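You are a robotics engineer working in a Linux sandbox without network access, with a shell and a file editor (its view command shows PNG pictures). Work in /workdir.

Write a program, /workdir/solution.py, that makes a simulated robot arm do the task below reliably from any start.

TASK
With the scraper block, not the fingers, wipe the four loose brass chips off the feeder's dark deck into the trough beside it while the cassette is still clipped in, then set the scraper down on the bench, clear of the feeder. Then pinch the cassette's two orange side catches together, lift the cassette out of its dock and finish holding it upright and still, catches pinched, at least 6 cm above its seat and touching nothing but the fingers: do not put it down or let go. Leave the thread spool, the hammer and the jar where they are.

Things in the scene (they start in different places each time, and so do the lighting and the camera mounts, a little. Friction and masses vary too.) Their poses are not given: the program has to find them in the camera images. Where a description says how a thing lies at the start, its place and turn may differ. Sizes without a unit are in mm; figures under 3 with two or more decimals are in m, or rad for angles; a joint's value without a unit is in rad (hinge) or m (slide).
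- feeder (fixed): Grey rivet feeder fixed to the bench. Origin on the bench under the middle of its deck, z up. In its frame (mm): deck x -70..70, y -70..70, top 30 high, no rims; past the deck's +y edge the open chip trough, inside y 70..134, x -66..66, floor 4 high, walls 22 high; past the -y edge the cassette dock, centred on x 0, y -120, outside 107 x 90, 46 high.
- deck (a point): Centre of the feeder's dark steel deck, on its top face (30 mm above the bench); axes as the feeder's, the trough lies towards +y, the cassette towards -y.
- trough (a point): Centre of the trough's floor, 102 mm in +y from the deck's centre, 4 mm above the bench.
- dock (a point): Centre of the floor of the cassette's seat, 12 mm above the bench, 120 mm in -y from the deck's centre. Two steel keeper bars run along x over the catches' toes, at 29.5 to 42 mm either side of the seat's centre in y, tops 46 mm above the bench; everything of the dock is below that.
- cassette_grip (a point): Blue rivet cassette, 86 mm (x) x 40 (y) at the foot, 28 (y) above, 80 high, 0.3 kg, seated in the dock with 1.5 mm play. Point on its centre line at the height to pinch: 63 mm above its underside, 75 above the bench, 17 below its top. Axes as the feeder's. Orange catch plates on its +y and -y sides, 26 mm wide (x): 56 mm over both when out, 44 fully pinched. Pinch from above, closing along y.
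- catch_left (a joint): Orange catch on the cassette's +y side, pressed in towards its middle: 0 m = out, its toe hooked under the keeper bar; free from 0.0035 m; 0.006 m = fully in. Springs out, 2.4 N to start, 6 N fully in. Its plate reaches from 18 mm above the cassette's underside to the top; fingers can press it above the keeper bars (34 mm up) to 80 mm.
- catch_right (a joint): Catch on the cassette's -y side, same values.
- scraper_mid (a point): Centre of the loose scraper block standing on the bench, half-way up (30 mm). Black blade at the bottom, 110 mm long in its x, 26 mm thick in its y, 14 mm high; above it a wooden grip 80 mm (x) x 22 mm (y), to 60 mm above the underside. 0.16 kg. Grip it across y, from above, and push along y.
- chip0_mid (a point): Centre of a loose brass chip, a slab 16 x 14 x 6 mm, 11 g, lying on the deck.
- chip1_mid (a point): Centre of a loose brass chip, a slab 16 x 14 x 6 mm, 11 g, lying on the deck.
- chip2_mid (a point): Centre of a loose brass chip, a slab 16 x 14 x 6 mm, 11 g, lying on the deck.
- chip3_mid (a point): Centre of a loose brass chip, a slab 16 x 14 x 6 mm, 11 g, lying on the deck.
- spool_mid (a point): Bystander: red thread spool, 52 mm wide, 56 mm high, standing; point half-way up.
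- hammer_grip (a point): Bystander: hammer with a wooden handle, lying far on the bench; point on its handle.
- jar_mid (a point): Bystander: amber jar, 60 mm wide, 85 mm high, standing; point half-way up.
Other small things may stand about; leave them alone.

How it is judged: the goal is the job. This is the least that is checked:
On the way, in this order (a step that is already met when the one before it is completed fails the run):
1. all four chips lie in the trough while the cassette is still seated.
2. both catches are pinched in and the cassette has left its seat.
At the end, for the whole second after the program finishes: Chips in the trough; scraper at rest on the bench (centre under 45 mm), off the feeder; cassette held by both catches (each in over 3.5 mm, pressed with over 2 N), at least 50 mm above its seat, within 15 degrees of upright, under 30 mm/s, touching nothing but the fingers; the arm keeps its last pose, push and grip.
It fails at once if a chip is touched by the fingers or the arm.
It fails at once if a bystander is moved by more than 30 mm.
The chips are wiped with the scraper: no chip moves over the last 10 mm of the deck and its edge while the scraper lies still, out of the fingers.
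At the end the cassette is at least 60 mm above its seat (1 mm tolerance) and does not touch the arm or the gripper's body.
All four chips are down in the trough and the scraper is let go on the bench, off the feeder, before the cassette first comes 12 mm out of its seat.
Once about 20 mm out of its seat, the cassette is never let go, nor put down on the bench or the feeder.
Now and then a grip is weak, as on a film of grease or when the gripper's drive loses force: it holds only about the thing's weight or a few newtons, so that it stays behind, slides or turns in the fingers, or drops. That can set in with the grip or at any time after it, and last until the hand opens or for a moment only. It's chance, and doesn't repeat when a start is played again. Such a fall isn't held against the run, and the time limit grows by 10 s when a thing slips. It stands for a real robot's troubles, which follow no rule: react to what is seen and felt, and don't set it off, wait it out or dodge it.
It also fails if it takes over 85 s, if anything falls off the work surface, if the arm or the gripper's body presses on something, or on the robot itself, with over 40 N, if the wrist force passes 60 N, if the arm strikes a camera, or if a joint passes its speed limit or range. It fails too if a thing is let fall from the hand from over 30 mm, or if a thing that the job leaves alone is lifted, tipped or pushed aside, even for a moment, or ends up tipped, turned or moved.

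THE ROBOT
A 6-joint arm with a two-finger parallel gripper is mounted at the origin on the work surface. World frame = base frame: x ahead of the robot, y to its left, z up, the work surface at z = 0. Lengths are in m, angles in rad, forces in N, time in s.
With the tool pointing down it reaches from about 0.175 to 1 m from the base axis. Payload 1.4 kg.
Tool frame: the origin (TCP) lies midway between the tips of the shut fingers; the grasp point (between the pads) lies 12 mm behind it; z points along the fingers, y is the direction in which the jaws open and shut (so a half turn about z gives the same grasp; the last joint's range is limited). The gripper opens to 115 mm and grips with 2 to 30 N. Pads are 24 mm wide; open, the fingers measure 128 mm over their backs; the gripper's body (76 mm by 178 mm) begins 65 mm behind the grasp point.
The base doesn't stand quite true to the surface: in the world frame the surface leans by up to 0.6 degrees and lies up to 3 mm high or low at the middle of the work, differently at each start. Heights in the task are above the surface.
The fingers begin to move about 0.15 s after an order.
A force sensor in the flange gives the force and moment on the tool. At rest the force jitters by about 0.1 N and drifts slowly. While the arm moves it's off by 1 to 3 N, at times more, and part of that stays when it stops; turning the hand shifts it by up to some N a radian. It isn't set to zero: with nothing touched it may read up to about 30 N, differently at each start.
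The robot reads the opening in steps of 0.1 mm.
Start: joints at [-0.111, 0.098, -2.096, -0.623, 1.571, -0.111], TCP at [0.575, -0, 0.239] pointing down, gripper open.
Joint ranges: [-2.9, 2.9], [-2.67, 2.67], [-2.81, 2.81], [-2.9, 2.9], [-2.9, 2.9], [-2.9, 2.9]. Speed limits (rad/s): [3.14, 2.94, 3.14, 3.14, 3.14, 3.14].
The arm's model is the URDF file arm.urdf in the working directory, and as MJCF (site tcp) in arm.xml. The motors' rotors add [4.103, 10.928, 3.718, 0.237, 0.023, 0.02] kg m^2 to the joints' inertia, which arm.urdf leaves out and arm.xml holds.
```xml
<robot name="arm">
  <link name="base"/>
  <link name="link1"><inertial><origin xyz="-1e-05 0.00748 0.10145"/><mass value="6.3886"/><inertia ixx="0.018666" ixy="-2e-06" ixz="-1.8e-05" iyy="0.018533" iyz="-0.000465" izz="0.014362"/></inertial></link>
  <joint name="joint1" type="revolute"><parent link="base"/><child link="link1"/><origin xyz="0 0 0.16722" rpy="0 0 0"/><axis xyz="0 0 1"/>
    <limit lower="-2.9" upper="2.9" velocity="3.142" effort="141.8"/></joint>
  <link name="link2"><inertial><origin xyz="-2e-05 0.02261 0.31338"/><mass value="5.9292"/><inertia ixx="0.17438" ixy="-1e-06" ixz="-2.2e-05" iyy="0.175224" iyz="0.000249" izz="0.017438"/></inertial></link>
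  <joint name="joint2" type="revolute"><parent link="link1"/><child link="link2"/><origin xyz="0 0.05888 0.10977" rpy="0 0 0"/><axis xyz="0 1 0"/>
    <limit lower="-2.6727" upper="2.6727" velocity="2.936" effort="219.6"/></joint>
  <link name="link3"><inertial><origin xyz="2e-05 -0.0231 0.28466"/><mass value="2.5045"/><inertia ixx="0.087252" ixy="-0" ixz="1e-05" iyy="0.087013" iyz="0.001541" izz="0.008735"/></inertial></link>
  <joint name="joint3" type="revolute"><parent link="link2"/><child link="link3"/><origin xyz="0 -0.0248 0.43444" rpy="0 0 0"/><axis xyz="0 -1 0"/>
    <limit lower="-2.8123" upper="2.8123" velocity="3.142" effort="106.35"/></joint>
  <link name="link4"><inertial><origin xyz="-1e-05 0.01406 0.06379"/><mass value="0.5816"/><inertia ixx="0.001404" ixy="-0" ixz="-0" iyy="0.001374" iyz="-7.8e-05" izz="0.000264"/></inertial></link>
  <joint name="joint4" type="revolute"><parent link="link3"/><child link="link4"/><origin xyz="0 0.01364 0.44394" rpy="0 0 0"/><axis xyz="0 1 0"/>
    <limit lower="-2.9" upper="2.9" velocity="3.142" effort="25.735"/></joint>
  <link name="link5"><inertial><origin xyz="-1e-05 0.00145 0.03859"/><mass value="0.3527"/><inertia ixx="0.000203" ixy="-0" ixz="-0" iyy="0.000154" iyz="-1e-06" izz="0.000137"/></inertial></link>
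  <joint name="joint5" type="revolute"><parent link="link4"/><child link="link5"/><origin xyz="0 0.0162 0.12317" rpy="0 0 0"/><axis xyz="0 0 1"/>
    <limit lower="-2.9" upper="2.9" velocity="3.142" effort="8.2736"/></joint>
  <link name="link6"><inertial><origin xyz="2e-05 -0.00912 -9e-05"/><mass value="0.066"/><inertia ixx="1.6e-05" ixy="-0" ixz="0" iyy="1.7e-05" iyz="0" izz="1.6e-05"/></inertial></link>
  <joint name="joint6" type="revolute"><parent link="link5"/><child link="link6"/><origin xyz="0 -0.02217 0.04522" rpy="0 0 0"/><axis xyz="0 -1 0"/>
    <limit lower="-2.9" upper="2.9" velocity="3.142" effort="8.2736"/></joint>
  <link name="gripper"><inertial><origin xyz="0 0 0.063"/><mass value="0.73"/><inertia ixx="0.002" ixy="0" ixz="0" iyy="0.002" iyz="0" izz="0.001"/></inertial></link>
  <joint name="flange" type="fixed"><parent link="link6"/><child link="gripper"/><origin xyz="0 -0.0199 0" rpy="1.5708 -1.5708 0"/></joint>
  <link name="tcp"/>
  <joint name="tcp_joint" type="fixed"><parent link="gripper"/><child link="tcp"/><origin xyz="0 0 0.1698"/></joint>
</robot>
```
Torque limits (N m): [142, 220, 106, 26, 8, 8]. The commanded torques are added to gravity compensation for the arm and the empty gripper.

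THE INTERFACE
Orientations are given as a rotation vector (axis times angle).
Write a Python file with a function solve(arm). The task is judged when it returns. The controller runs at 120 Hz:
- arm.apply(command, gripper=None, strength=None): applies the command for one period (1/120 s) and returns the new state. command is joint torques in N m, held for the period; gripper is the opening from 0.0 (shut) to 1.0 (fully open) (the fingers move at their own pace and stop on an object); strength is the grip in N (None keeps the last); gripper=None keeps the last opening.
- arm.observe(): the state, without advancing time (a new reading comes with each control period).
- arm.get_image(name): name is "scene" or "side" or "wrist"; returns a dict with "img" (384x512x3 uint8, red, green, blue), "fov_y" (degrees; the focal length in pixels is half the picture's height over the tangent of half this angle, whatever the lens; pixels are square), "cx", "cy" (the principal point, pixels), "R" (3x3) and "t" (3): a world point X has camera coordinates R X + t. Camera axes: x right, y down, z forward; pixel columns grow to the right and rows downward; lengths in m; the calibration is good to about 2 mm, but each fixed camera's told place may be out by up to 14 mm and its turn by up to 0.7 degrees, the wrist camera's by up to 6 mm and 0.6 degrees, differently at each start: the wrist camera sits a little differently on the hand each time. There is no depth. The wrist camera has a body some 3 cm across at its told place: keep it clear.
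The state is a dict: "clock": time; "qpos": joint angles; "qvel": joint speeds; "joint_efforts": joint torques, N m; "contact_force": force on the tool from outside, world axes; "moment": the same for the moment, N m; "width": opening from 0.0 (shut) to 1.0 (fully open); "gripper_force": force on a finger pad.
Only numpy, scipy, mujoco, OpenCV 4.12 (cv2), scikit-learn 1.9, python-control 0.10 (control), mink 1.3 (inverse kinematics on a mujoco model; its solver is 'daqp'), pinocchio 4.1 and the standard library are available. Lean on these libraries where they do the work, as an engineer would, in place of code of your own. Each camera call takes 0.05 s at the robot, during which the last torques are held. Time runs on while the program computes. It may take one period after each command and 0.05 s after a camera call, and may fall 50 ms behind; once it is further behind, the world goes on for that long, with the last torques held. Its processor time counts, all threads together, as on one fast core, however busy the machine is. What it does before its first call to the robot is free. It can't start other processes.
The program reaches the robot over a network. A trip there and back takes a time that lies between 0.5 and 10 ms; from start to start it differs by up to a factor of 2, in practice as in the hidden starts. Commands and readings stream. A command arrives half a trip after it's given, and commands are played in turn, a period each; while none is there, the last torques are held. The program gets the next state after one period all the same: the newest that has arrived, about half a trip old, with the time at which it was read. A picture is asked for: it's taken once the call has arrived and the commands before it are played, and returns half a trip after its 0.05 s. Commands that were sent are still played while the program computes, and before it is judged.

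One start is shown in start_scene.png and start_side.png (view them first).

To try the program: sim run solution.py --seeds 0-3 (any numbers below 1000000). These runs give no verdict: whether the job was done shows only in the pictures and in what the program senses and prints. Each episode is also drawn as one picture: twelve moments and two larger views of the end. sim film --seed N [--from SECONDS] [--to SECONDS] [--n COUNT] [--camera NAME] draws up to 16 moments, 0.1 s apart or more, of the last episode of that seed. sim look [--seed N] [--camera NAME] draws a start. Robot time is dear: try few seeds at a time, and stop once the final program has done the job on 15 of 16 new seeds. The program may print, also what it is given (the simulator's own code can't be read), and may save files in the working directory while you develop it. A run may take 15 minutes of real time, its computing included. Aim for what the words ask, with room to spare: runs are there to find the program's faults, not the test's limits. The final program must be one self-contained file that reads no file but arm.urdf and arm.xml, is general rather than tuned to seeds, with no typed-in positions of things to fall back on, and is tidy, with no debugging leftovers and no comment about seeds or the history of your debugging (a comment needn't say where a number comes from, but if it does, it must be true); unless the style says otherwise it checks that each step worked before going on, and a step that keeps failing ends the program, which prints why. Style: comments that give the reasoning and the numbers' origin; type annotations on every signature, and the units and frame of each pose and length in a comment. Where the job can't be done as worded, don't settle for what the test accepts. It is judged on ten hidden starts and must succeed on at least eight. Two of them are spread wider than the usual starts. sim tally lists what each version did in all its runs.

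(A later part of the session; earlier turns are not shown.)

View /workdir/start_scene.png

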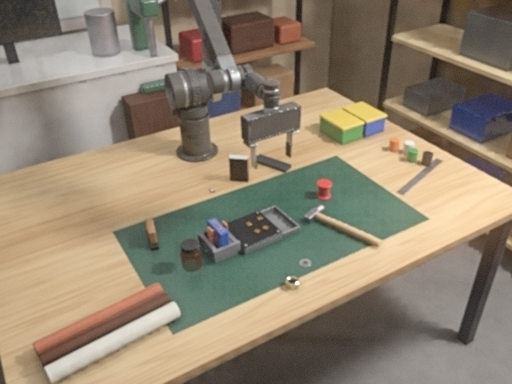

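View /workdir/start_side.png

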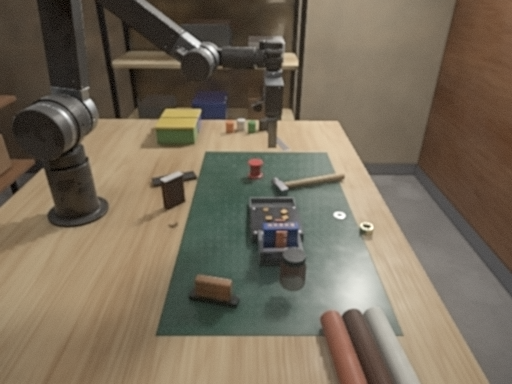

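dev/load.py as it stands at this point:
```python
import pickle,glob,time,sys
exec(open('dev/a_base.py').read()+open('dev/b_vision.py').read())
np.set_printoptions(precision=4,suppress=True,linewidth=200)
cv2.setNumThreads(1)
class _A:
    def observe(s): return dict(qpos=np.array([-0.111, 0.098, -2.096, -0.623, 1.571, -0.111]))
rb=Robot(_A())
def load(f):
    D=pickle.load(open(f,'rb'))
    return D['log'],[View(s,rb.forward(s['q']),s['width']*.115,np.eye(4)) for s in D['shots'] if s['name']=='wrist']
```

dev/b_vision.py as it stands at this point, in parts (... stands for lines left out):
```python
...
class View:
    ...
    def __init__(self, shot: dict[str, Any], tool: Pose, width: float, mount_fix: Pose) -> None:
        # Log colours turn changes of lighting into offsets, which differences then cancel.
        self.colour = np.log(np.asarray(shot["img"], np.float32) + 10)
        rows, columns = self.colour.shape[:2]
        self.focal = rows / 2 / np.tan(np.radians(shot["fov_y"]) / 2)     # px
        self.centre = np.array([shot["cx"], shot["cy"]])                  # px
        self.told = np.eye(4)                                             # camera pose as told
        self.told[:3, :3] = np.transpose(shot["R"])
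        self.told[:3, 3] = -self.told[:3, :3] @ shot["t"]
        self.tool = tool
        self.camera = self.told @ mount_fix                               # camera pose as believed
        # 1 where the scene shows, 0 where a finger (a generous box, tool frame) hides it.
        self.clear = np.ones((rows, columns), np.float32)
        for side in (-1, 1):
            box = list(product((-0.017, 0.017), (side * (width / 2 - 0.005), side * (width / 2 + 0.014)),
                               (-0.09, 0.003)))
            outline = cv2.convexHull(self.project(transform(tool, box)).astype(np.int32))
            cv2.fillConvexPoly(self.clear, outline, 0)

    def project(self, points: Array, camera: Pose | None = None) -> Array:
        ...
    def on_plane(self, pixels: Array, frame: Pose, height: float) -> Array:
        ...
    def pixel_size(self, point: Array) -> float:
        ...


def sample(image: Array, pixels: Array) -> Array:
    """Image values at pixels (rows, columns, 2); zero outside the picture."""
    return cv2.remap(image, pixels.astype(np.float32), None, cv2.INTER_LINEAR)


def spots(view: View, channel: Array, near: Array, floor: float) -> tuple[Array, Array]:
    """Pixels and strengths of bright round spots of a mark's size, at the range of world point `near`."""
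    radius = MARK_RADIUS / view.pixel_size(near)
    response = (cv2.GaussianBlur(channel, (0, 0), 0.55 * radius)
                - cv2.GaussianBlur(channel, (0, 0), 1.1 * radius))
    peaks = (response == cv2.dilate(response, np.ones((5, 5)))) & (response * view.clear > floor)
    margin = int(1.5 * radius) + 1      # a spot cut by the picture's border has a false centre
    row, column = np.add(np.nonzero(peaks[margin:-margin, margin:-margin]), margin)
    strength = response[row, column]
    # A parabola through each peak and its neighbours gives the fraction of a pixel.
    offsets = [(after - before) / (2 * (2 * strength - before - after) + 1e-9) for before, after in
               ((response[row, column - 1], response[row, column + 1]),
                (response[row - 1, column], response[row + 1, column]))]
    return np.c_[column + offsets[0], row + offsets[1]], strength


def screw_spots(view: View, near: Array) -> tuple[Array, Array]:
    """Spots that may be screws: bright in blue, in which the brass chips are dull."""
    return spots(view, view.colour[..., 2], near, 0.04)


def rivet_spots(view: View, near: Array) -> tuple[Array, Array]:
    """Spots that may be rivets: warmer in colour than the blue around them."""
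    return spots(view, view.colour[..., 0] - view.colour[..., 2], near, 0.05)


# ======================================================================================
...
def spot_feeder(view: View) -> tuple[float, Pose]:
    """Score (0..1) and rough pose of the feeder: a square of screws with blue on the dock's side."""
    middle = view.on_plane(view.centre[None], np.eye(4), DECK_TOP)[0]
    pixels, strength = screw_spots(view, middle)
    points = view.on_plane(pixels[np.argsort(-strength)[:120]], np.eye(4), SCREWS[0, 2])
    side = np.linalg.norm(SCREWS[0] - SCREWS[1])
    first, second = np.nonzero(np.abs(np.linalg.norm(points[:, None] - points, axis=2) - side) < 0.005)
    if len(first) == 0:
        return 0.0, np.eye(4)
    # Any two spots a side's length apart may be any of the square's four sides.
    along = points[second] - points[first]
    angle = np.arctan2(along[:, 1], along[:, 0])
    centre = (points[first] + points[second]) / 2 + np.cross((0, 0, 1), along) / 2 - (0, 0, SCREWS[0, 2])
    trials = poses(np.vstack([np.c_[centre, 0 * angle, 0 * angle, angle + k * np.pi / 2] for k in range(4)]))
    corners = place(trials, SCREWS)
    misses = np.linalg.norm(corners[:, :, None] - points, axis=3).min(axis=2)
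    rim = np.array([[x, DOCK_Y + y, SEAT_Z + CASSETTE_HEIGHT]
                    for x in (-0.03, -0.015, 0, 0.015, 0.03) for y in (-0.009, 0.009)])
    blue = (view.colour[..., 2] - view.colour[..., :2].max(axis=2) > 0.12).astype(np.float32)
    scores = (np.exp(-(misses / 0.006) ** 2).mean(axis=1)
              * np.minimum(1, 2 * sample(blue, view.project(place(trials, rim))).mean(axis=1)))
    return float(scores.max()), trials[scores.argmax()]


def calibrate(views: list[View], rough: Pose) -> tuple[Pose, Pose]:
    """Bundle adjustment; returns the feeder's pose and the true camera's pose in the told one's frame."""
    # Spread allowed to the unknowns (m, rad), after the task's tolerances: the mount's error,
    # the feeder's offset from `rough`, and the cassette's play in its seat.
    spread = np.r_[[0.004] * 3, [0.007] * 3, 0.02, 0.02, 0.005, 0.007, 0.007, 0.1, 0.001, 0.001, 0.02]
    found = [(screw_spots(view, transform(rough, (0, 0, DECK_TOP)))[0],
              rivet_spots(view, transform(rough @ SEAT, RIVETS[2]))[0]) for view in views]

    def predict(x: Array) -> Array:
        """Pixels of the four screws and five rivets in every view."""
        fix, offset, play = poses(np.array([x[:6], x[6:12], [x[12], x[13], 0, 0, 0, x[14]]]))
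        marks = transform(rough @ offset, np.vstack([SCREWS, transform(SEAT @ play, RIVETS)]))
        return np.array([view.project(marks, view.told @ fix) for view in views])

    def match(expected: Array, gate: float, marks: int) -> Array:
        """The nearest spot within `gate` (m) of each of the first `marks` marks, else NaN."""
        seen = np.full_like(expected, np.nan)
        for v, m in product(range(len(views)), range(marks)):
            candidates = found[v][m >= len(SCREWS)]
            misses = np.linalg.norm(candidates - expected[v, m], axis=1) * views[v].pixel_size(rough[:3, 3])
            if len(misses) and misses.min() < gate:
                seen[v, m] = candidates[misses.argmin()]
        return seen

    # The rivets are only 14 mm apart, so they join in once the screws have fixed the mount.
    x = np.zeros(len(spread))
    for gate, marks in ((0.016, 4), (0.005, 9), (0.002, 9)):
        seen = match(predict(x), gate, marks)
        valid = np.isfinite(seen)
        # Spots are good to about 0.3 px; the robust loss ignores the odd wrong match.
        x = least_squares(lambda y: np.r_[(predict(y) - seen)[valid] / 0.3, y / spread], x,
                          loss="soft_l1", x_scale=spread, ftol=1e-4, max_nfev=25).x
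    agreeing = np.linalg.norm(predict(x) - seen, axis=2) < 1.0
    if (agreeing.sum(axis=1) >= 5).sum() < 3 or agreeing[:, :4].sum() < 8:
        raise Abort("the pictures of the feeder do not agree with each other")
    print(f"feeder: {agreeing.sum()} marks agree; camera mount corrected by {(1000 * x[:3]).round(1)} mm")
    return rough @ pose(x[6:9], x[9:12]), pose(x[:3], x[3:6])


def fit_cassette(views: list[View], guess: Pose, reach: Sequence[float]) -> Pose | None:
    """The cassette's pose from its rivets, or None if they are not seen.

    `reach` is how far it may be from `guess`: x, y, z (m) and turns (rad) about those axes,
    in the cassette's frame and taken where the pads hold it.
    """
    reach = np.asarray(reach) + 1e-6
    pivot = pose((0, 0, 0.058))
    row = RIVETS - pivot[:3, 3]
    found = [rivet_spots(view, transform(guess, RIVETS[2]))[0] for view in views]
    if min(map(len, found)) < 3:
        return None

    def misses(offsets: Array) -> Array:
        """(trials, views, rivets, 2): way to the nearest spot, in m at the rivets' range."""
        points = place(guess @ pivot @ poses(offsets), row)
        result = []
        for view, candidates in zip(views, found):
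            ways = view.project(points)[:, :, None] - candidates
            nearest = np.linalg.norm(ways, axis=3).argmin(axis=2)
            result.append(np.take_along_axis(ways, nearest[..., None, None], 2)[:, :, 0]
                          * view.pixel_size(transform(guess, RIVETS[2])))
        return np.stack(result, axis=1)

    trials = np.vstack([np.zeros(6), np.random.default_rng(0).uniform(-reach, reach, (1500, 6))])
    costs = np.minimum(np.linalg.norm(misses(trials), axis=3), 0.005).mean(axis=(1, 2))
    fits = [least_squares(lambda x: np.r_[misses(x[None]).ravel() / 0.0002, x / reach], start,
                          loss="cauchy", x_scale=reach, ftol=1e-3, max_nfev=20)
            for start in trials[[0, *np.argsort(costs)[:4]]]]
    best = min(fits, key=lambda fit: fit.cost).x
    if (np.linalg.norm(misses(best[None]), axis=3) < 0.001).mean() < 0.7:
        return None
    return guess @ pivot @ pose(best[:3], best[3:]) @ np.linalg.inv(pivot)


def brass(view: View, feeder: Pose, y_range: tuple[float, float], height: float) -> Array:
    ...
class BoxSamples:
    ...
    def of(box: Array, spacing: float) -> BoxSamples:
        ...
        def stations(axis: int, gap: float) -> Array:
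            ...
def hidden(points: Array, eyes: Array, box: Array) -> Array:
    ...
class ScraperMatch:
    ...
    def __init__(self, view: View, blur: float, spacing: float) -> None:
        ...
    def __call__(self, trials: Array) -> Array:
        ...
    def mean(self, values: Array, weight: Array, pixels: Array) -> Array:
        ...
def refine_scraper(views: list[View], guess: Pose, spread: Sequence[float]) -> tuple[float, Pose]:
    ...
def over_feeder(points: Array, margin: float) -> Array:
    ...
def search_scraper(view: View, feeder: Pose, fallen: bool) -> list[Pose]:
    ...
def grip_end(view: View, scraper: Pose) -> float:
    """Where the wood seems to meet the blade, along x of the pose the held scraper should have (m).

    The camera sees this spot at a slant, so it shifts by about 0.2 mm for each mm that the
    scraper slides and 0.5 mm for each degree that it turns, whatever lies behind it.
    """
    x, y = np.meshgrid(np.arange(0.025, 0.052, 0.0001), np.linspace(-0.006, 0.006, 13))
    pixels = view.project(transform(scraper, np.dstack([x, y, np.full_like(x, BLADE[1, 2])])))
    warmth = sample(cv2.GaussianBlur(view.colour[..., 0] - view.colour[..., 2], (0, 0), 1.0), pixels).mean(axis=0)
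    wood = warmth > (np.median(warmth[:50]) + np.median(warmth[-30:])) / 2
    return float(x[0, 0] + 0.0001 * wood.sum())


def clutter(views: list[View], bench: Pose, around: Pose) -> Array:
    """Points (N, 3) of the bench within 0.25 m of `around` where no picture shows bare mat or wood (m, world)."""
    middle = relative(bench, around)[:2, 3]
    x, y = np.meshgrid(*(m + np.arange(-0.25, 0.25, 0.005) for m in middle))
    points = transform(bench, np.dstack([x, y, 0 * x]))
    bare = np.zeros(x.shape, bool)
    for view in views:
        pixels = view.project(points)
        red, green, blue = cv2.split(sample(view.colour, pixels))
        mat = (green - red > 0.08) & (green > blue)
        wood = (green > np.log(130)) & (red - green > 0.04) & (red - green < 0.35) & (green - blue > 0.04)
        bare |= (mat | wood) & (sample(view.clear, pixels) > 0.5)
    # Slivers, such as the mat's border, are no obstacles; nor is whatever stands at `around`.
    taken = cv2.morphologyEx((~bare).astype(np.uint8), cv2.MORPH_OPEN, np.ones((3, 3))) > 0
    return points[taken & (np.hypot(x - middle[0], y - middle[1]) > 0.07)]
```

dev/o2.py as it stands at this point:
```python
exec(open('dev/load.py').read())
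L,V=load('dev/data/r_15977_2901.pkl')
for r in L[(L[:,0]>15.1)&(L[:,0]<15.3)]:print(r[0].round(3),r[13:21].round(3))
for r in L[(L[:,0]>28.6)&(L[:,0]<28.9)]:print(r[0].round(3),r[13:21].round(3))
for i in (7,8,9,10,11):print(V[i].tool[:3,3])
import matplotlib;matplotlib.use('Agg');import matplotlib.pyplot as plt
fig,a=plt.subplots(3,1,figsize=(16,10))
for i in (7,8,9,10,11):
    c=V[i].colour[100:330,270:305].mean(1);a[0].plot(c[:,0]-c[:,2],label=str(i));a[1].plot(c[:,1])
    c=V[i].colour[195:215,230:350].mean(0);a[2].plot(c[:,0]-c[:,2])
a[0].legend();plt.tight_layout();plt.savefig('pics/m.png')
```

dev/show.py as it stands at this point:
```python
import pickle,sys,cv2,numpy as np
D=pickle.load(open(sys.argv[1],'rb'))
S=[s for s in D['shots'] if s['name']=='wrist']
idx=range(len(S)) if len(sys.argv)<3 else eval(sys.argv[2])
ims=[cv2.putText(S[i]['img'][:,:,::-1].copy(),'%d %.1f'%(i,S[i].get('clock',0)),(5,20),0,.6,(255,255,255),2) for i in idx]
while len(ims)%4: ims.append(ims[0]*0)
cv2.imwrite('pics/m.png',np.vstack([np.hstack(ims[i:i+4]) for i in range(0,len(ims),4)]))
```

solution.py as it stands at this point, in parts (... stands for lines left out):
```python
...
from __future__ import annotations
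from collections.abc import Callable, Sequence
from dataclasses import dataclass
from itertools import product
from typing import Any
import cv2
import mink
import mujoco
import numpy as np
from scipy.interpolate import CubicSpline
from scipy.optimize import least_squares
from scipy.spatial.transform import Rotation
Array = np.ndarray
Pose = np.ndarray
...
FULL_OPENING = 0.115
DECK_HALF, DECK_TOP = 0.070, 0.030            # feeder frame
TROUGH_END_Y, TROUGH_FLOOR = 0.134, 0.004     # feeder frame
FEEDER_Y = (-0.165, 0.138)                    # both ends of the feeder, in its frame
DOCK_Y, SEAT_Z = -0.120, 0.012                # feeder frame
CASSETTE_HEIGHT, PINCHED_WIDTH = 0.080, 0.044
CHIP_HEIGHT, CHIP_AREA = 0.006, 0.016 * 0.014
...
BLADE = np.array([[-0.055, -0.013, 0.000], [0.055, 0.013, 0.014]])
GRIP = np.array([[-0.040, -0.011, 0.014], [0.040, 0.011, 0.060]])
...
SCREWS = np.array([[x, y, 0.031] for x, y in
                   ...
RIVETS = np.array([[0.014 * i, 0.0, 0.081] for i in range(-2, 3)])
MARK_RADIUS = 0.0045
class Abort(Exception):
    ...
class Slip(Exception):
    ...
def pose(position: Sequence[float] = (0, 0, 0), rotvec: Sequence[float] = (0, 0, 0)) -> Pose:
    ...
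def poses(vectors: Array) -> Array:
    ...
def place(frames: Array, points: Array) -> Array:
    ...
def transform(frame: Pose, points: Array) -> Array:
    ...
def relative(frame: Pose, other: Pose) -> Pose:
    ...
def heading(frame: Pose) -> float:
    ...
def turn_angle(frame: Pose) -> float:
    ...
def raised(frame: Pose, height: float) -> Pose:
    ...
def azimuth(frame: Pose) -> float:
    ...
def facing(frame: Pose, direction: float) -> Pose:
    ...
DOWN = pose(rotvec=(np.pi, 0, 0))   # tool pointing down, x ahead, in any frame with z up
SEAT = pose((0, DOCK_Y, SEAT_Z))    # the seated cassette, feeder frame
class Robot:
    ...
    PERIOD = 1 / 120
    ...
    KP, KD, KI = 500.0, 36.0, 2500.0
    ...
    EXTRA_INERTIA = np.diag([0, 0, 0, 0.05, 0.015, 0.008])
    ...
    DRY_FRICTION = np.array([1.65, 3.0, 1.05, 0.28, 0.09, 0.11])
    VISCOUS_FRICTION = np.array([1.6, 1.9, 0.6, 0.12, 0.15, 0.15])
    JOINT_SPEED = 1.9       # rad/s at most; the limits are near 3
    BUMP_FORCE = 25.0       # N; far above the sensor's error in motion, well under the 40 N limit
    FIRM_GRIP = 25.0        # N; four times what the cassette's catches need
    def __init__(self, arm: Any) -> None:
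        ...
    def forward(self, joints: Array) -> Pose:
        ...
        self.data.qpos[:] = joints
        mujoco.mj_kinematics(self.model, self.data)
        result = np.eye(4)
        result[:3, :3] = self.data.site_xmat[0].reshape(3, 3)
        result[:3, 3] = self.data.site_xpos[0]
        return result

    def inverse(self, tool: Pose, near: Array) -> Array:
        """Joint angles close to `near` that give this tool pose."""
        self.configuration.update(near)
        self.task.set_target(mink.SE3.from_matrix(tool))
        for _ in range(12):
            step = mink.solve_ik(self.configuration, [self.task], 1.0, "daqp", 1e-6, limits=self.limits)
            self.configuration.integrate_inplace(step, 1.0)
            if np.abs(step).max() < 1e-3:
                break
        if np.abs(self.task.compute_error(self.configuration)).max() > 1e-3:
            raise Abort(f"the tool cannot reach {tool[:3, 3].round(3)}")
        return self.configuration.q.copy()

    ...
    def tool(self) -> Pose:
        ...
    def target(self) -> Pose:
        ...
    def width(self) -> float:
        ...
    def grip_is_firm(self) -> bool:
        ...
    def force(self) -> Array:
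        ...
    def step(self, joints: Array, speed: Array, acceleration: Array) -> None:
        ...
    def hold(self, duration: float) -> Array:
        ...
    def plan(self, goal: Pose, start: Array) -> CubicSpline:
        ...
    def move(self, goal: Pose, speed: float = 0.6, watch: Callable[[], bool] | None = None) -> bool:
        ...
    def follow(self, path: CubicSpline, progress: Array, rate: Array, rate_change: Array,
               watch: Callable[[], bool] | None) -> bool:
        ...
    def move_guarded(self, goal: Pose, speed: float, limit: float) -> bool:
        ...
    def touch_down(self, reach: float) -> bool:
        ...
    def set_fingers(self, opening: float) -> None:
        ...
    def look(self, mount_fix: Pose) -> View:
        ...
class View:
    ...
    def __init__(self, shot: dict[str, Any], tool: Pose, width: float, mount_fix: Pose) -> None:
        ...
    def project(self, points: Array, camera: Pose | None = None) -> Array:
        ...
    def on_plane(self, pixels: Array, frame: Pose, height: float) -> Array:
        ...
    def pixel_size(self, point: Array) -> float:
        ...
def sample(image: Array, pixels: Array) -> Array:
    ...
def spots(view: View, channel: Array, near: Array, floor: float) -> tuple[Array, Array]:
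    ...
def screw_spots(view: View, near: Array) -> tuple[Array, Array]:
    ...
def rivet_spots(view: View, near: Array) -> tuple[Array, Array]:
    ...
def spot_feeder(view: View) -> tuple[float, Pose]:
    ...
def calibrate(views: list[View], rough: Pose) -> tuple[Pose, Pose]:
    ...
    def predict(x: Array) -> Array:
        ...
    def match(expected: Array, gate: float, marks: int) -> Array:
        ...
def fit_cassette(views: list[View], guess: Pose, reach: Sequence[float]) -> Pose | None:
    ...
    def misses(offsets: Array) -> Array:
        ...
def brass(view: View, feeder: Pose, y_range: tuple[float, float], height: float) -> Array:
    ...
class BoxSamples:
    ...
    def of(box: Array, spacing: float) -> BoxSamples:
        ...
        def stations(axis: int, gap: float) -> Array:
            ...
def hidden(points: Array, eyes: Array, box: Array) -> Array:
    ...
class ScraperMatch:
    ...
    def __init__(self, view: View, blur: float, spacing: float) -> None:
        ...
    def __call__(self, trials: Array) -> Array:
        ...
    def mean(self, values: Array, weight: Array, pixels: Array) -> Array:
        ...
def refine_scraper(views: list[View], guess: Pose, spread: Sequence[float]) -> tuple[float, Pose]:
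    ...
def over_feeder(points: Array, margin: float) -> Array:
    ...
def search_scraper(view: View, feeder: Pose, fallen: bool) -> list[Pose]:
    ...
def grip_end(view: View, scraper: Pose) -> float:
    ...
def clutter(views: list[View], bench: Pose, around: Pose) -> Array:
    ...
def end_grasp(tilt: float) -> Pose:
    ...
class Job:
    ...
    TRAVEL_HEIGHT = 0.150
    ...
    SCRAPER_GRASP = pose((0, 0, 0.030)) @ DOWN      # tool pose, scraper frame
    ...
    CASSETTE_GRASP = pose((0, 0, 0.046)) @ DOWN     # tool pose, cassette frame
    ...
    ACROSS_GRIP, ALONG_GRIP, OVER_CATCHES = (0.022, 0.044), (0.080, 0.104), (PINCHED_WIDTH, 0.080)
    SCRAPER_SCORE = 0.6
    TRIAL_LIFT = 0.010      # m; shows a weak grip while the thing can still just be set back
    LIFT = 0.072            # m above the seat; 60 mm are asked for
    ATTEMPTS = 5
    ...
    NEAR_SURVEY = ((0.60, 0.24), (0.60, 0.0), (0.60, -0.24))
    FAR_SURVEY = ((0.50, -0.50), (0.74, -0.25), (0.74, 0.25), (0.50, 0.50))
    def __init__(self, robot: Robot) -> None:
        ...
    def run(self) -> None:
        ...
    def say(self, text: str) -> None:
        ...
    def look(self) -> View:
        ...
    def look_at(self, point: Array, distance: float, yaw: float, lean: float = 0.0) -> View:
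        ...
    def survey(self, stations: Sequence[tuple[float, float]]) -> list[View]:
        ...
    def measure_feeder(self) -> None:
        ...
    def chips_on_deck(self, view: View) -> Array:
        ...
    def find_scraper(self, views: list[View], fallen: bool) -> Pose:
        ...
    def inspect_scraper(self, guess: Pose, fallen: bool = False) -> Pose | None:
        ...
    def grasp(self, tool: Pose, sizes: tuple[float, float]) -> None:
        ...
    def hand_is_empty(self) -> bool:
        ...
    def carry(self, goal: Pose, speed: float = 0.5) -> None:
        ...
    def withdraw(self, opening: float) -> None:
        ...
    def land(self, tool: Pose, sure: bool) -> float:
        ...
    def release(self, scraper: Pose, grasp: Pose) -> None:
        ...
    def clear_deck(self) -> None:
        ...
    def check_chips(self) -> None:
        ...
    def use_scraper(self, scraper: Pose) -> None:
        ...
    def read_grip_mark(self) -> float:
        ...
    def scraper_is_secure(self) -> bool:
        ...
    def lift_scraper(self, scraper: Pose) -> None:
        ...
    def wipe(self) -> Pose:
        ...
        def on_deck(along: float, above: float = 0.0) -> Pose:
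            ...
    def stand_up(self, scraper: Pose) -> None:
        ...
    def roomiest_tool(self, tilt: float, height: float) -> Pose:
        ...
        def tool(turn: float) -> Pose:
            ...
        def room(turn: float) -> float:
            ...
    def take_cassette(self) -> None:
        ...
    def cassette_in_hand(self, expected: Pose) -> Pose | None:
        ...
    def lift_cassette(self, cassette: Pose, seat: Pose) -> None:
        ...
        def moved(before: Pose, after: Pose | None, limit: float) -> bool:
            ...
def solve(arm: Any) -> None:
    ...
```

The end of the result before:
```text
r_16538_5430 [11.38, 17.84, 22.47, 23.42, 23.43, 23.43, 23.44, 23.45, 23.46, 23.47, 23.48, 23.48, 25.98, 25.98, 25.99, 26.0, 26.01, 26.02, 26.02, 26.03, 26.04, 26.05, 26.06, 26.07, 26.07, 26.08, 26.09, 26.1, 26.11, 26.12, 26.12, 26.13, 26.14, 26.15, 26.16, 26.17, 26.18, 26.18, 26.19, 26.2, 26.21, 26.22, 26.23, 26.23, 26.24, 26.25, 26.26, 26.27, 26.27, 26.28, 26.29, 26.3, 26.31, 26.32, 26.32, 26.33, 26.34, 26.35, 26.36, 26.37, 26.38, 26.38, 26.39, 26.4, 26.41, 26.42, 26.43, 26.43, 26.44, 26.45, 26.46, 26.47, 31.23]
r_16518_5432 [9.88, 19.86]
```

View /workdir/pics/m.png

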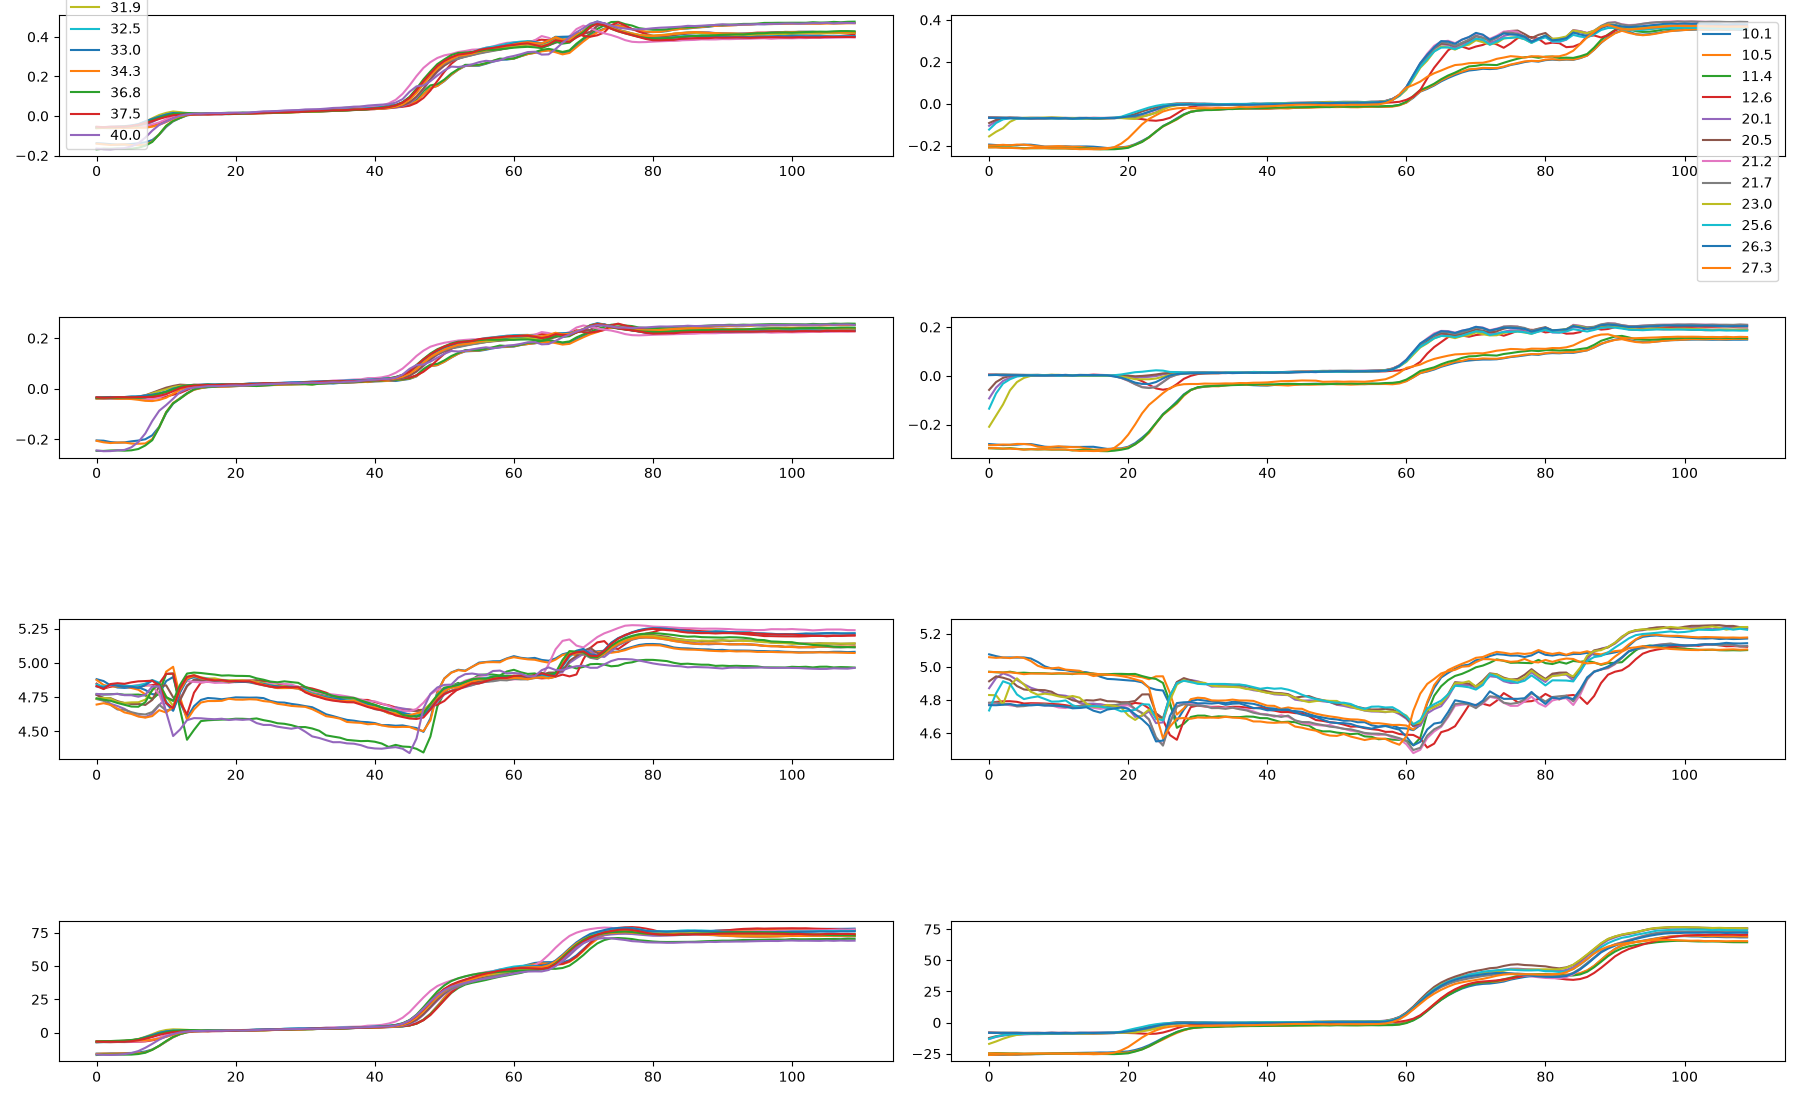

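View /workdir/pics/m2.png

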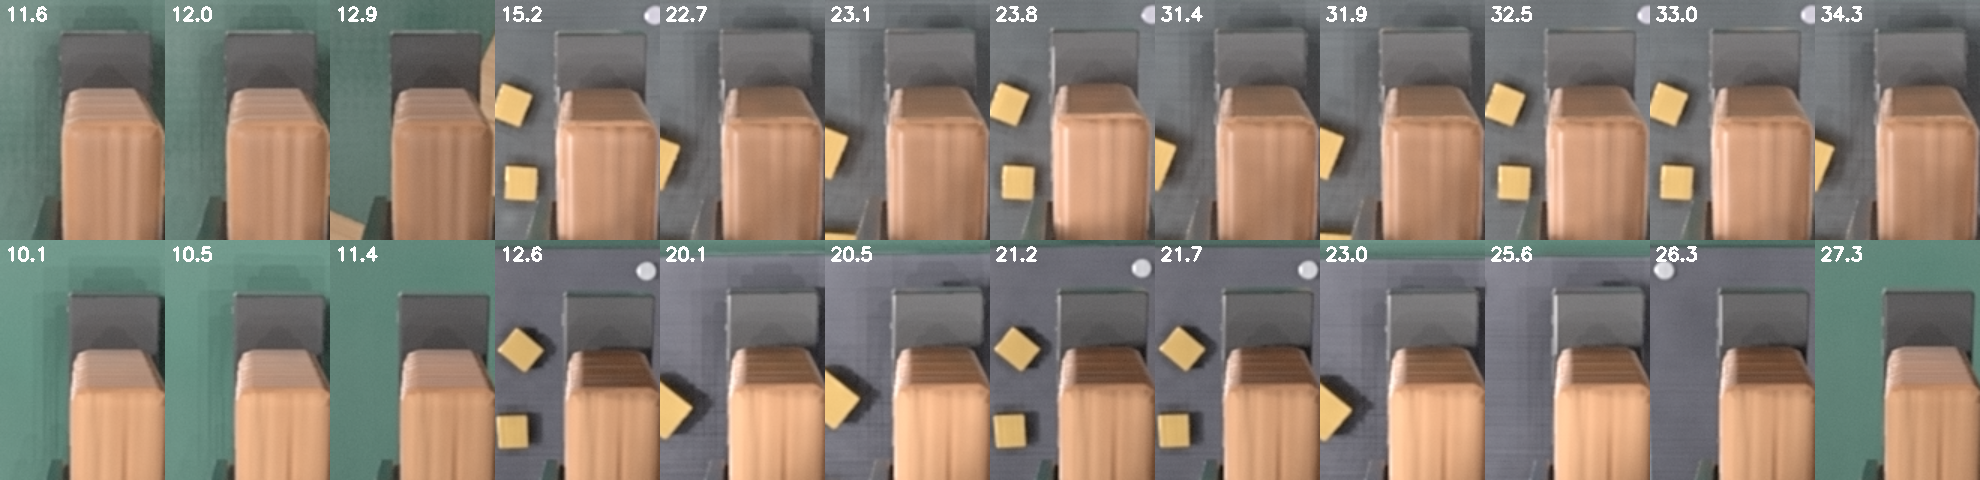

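```bash
cd /workdir; python - <<'E'
b=open('dev/b_vision.py').read()
b=b.replace('''        # Log colours turn changes of lighting into offsets, which differences then cancel.
        self.colour = np.log(np.asarray(shot["img"], np.float32) + 10)
''','''        image = np.asarray(shot["img"], np.float32)
        # Shade scales the colours, which differences of their logarithms cancel.
        self.colour = np.log(image + 10)
        # Glare adds white, which a plain difference cancels.
        self.warmth = image[..., 0] - image[..., 2]
''')
b=b.replace("cv2.GaussianBlur(view.colour[..., 0] - view.colour[..., 2], (0, 0), 1.0), pixels","cv2.GaussianBlur(view.warmth, (0, 0), 1.0), pixels")
i=b.index('def spots(');j=b.index('def screw_spots')
b=b[:i]+'''def spots(view: View, channel: Array, near: Array, floor: float) -> Array:
    """Pixels (N, 2) of bright spots of a mark's size at the range of world point `near`, strongest first."""
    radius = MARK_RADIUS / view.pixel_size(near)
    smooth = cv2.GaussianBlur(channel, (0, 0), 0.55 * radius)
    response = smooth - cv2.GaussianBlur(channel, (0, 0), 1.1 * radius)
    peaks = (response == cv2.dilate(response, np.ones((5, 5)))) & (response * view.clear > floor)
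    margin = int(1.4 * radius) + 1      # a spot cut by the picture's border has a false centre
    rows, columns = np.add(np.nonzero(peaks[margin:-margin, margin:-margin]), margin)
    strongest = np.argsort(-response[rows, columns])[:120]
    # A peak is pulled aside by what is near it, so take the centroid of the disc at half its contrast.
    offsets = np.mgrid[-margin:margin + 1, -margin:margin + 1][::-1].reshape(2, -1).T
    offsets = offsets[np.linalg.norm(offsets, axis=1) <= margin]
    pixels = np.c_[columns, rows][strongest, None] + offsets
    values, distance = channel[pixels[..., 1], pixels[..., 0]], np.linalg.norm(offsets, axis=1)
    inner, outer = (np.median(values[:, ring], axis=1, keepdims=True)
                    for ring in (distance <= 0.7 * radius, distance >= 1.2 * radius))
    weight = np.clip(4 * ((values - outer) / np.maximum(inner - outer, floor) - 0.375), 1e-6, 1)
    return (pixels * weight[..., None]).sum(axis=1) / weight.sum(axis=1, keepdims=True)


'''+b[j:]
b=b.replace("near: Array) -> tuple[Array, Array]:","near: Array) -> Array:")
b=b.replace("spots(view, view.colour[..., 0] - view.colour[..., 2], near, 0.05)","spots(view, view.warmth, near, 8.0)")
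b=b.replace('''    pixels, strength = screw_spots(view, middle)
    points = view.on_plane(pixels[np.argsort(-strength)[:120]], np.eye(4), SCREWS[0, 2])''','''    points = view.on_plane(screw_spots(view, middle), np.eye(4), SCREWS[0, 2])''')
b=b.replace("DECK_TOP)))[0]","DECK_TOP)))").replace("RIVETS[2]))[0]","RIVETS[2]))")
open('dev/b_vision.py','w').write(b)
E
cat > dev/o4.py <<'E'
exec(open('dev/load.py').read())
G=pose((0,0,.046))@DOWN;SG=pose((0,0,.03))@DOWN
for f in sorted(glob.glob('dev/data/r_*')):
    L,V=load(f)
    if len(V)<10:continue
    sc=[spot_feeder(v) for v in V[:3]];print(f,[round(s[0],2) for s in sc])
    F,fix=calibrate(V[:6],max(sc,key=lambda s:s[0])[1]);print(F[:3,3])
    for v in V:v.camera=v.told@fix
    D=pickle.load(open(f,'rb'))['shots']
    print([round(1e3*grip_end(v,v.tool@np.linalg.inv(SG)),1) for v,s in zip(V,D) if abs(s['width']-.19)<.01])
    for v,s in zip(V,D):
        if abs(s['width']-.365)<.01:
            g=v.tool@np.linalg.inv(G);c=fit_cassette([v],g,(0.005, 0.002, 0.03, 0, 0.4, 0.03));d=relative(g,c)
            S=rivet_spots(v,transform(g,RIVETS[2]));U=v.project(transform(g,RIVETS))
            print((1e3*d[:3,3]).round(1),Rotation.from_matrix(d[:3,:3]).as_rotvec().round(3),*[(S[np.linalg.norm(S-u,axis=1).argmin()]-u).round(1) for u in U])
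E
python dev/o4.py
```

```text
dev/data/r_15977_2901.pkl [0.18, 0.97, 0.72]
feeder: 44 marks agree; camera mount corrected by [-2.9 -0.2  4. ] mm
[ 0.5024 -0.1076  0.0027]
[38.2, 38.3, 39.2, 39.0, 38.9]
[-0.9  0.1 -0.6] [-0.     0.007  0.004] [  0.2 -37.2] [-0.5 -0. ] [-0.6 -0.2] [-0.8 -0. ] [-0.9  0.1]
[-0.7  0.1 -0.6] [-0.     0.004  0.005] [  0.1 -37.1] [-0.6  0. ] [-0.6 -0.1] [-0.9  0.2] [-1.   0.3]
[-0.6  0.1 -0.5] [-0.     0.003  0.005] [  0.1 -37.1] [-0.6  0.1] [-0.6 -0.1] [-0.9  0.3] [-1.1  0.4]
dev/data/r_16499_5429.pkl [0.18, 0.99, 0.75]
feeder: 47 marks agree; camera mount corrected by [-2.6 -0.8  1.7] mm
[ 0.4981 -0.0685  0.0001]
[38.3, 38.4, 38.6, 38.8, 38.4, 38.4, 38.5, 38.3]
[-1.5 -0.2 -0.8] [0.    0.018 0.001] [  1.  -37.2] [ 0.3 -1. ] [ 0.3 -1.4] [ 0.4 -1.5] [ 0.4 -1.4]
[-1.2 -0.1 -0.8] [0.    0.014 0.001] [  0.8 -37.3] [ 0.  -1.1] [ 0.  -1.3] [ 0.1 -1.4] [ 0.2 -1.3]
[-1.7 -0.2 -0.9] [0.    0.019 0.001] [  0.9 -37.1] [ 0.1 -0.9] [ 0.1 -1.3] [ 0.1 -1.4] [ 0.2 -1.3]
[-1.6 -0.2 -0.9] [0.    0.019 0.001] [  0.9 -37.1] [ 0.1 -0.9] [ 0.1 -1.3] [ 0.2 -1.4] [ 0.2 -1.3]
dev/data/r_16503_5428.pkl [0.75, 1.0, 0.75]
feeder: 47 marks agree; camera mount corrected by [ 1.7 -0.9  0.6] mm
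[0.4908 0.0154 0.0003]
[36.8, 35.0, 38.2, 38.4, 37.4, 37.9, 38.4, 38.2]
[-0.2  0.2 -0.2] [-0.     0.003  0.002] [ -0.1 -36.8] [-0.7 -0.6] [-0.8 -0.7] [-0.8 -0.7] [-0.7 -0.7]
[-0.   0.2 -0.2] [-0.     0.001  0.002] [ -0.3 -36.8] [-0.9 -0.6] [-0.9 -0.6] [-0.9 -0.6] [-0.9 -0.5]
[ 0.1  0.3 -0.2] [-0.     0.     0.002] [ -0.3 -36.8] [-1.  -0.6] [-0.9 -0.6] [-1.  -0.6] [-0.9 -0.6]
[ 0.1  0.3 -0.2] [-0.    -0.     0.002] [ -0.3 -36.8] [-1.  -0.6] [-0.9 -0.6] [-1.  -0.6] [-0.9 -0.6]
dev/data/r_16518_5432.pkl [0.99, 0.98, 0.7]
feeder: 43 marks agree; camera mount corrected by [-1.2 -3.5 -3.5] mm
[ 0.4795  0.0712 -0.0029]
[37.5, 37.6, 37.7, 38.1, 38.0, 38.1, 38.6, 38.5, 37.9, 38.2, 38.4, 37.9]
[1.9 0.1 0.8] [-0.    -0.015  0.002] [  0.3 -35.7] [-0.4 -0.6] [-0.6 -0.4] [-0.4 -0.5] [-0.1 -0.7]
[1.6 0.1 0.6] [-0.    -0.013  0.002] [  0.3 -35.6] [-0.5 -0.6] [-0.6 -0.3] [-0.4 -0.4] [-0.1 -0.5]
[1.7 0.1 0.7] [-0.    -0.014  0.002] [  0.3 -35.6] [-0.4 -0.6] [-0.6 -0.3] [-0.4 -0.4] [-0.2 -0.5]
[1.7 0.1 0.7] [-0.    -0.014  0.002] [  0.3 -35.6] [-0.4 -0.6] [-0.6 -0.3] [-0.4 -0.4] [-0.1 -0.5]
[1.7 0.1 0.7] [-0.    -0.014  0.002] [  0.3 -35.6] [-0.4 -0.6] [-0.6 -0.3] [-0.4 -0.4] [-0.1 -0.5]
dev/data/r_16538_5430.pkl [1.0, 0.75, 0.46]
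feeder: 41 marks agree; camera mount corrected by [-0.8  3.  -4.2] mm
[0.4794 0.1373 0.0032]
[37.5, 37.5, 37.8, 37.2, 37.5, 37.4, 38.6, 37.6, 37.8, 37.4, 37.4, 38.0, 38.4, 38.0, 38.2]
[0.3 0.4 0.9] [-0.    -0.003  0.001] [ -0.8 -33.9] [-1.2  1.5] [-1.1  1.2] [-1.1  1.2] [-1.2  0.9]
[0.7 0.4 1.1] [-0.    -0.007  0.001] [ -0.9 -33.8] [-1.3  1.6] [-1.2  1.4] [-1.1  1.4] [-1.2  1. ]
[0.3 0.4 0.9] [-0.    -0.004  0.001] [ -0.8 -33.8] [-1.2  1.6] [-1.1  1.3] [-1.1  1.3] [-1.2  1. ]
[0.3 0.4 0.9] [-0.    -0.004  0.001] [ -0.8 -33.8] [-1.2  1.6] [-1.1  1.4] [-1.1  1.4] [-1.2  1. ]
```

```bash
cd /workdir; python - <<'E'
b=open('dev/b_vision.py').read()
i=b.index("    x, y = np.meshgrid(np.arange(0.025");j=b.index('def clutter')
b=b[:i]+'''    x, y = np.meshgrid(np.arange(0.033, 0.050, 0.0001), np.linspace(-0.006, 0.006, 13))
    pixels = view.project(transform(scraper, np.dstack([x, y, np.full_like(x, BLADE[1, 2])])))
    fall = -np.gradient(sample(cv2.GaussianBlur(view.warmth, (0, 0), 1.5), pixels).mean(axis=0))
    return float(np.average(x[0], weights=np.maximum(fall - 0.6 * fall.max(), 1e-9)))


'''+b[j:]
open('dev/b_vision.py','w').write(b)
E
python dev/o4.py | grep -E '^\[3[0-9]\.'
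cat > dev/o5.py <<'E'
exec(open('dev/load.py').read())
out=[]
for f in sorted(glob.glob('dev/data/r_*')):
    L,V=load(f)
    if len(V)<10:continue
    sc=[spot_feeder(v) for v in V[:3]]
    F,fix=calibrate(V[:6],max(sc,key=lambda s:s[0])[1])
    for v in V:v.camera=v.told@fix
    C=sorted([refine_scraper([v],g,(.006,.006,0,0,0,.15))+(k,) for k,v in enumerate(V[:3]) for g in search_scraper(v,F,False)],key=lambda c:-c[0])
    print([(round(s,2),p[:2,3].round(2).tolist(),k) for s,p,k in C[:5]])
    s,P=refine_scraper([V[6]],C[0][1],(.005,.005,0,0,0,.08));print(s)
    v=V[C[0][2]];im=(np.exp(v.colour)-10).clip(0,255).astype(np.uint8)[:,:,::-1].copy()
    for u in v.project(clutter(V[:3],F,P)).astype(int): cv2.circle(im,tuple(u.tolist()),0,(255,0,255))
    out.append(im)
    v=V[6];im=cv2.resize((np.exp(v.colour)-10).clip(0,255).astype(np.uint8)[50:242,128:384,::-1],None,fx=2,fy=2)
    for B in(GRIP,BLADE):
        for u in v.project(transform(P,BoxSamples.of(B,.003).edge_points)): cv2.circle(im,tuple(((u-(128,50))*2+.5).round().astype(int).tolist()),0,(255,0,255))
    out.append(im)
while len(out)%4:out.append(out[0]*0)
cv2.imwrite('pics/m.png',np.vstack([np.hstack(out[i:i+4]) for i in range(0,len(out),4)]))
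E
python dev/o5.py
```

View /workdir/pics/m.png

```text
[38.7, 38.7, 39.9, 39.9, 39.7]
[39.2, 39.2, 39.2, 39.2, 38.9, 38.9, 38.9, 38.9]
[39.2, 39.1, 38.9, 39.2, 39.1, 39.1, 39.2, 39.0]
[38.8, 38.8, 38.8, 38.6, 39.5, 39.5, 39.6, 39.5, 39.5, 39.5, 39.5, 39.6]
[38.6, 38.6, 38.7, 38.5, 39.1, 39.2, 40.0, 39.4, 39.4, 39.4, 39.4, 39.3, 39.4, 39.4, 39.5]
feeder: 44 marks agree; camera mount corrected by [-2.9 -0.2  4. ] mm
[(0.66, [0.41, 0.36], 0), (0.64, [0.41, 0.35], 1), (0.59, [0.76, 0.17], 1), (0.54, [0.74, 0.17], 0), (0.54, [0.7, 0.15], 1)]
0.7374309183660666
feeder: 47 marks agree; camera mount corrected by [-2.6 -0.8  1.7] mm
[(0.66, [0.56, -0.4], 2), (0.55, [0.72, -0.47], 2), (0.55, [0.78, 0.19], 0), (0.51, [0.65, 0.19], 1), (0.51, [0.75, 0.18], 1)]
0.6711276016214617
feeder: 47 marks agree; camera mount corrected by [ 1.7 -0.9  0.6] mm
[(0.69, [0.49, -0.32], 1), (0.67, [0.49, -0.32], 2), (0.58, [0.75, 0.09], 0), (0.57, [0.76, 0.08], 1), (0.53, [0.7, 0.11], 0)]
0.7252104394323627
feeder: 43 marks agree; camera mount corrected by [-1.2 -3.5 -3.5] mm
[(0.74, [0.41, 0.3], 0), (0.57, [0.78, 0.18], 1), (0.52, [0.7, 0.16], 1), (0.52, [0.7, 0.18], 0), (0.5, [0.74, -0.47], 2)]
0.7580198875169804
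feeder: 41 marks agree; camera mount corrected by [-0.8  3.  -4.2] mm
[(0.67, [0.39, -0.45], 2), (0.58, [0.79, 0.17], 0), (0.53, [0.74, 0.18], 0), (0.52, [0.69, 0.19], 0), (0.48, [0.78, 0.16], 1)]
0.6880209241317206
```

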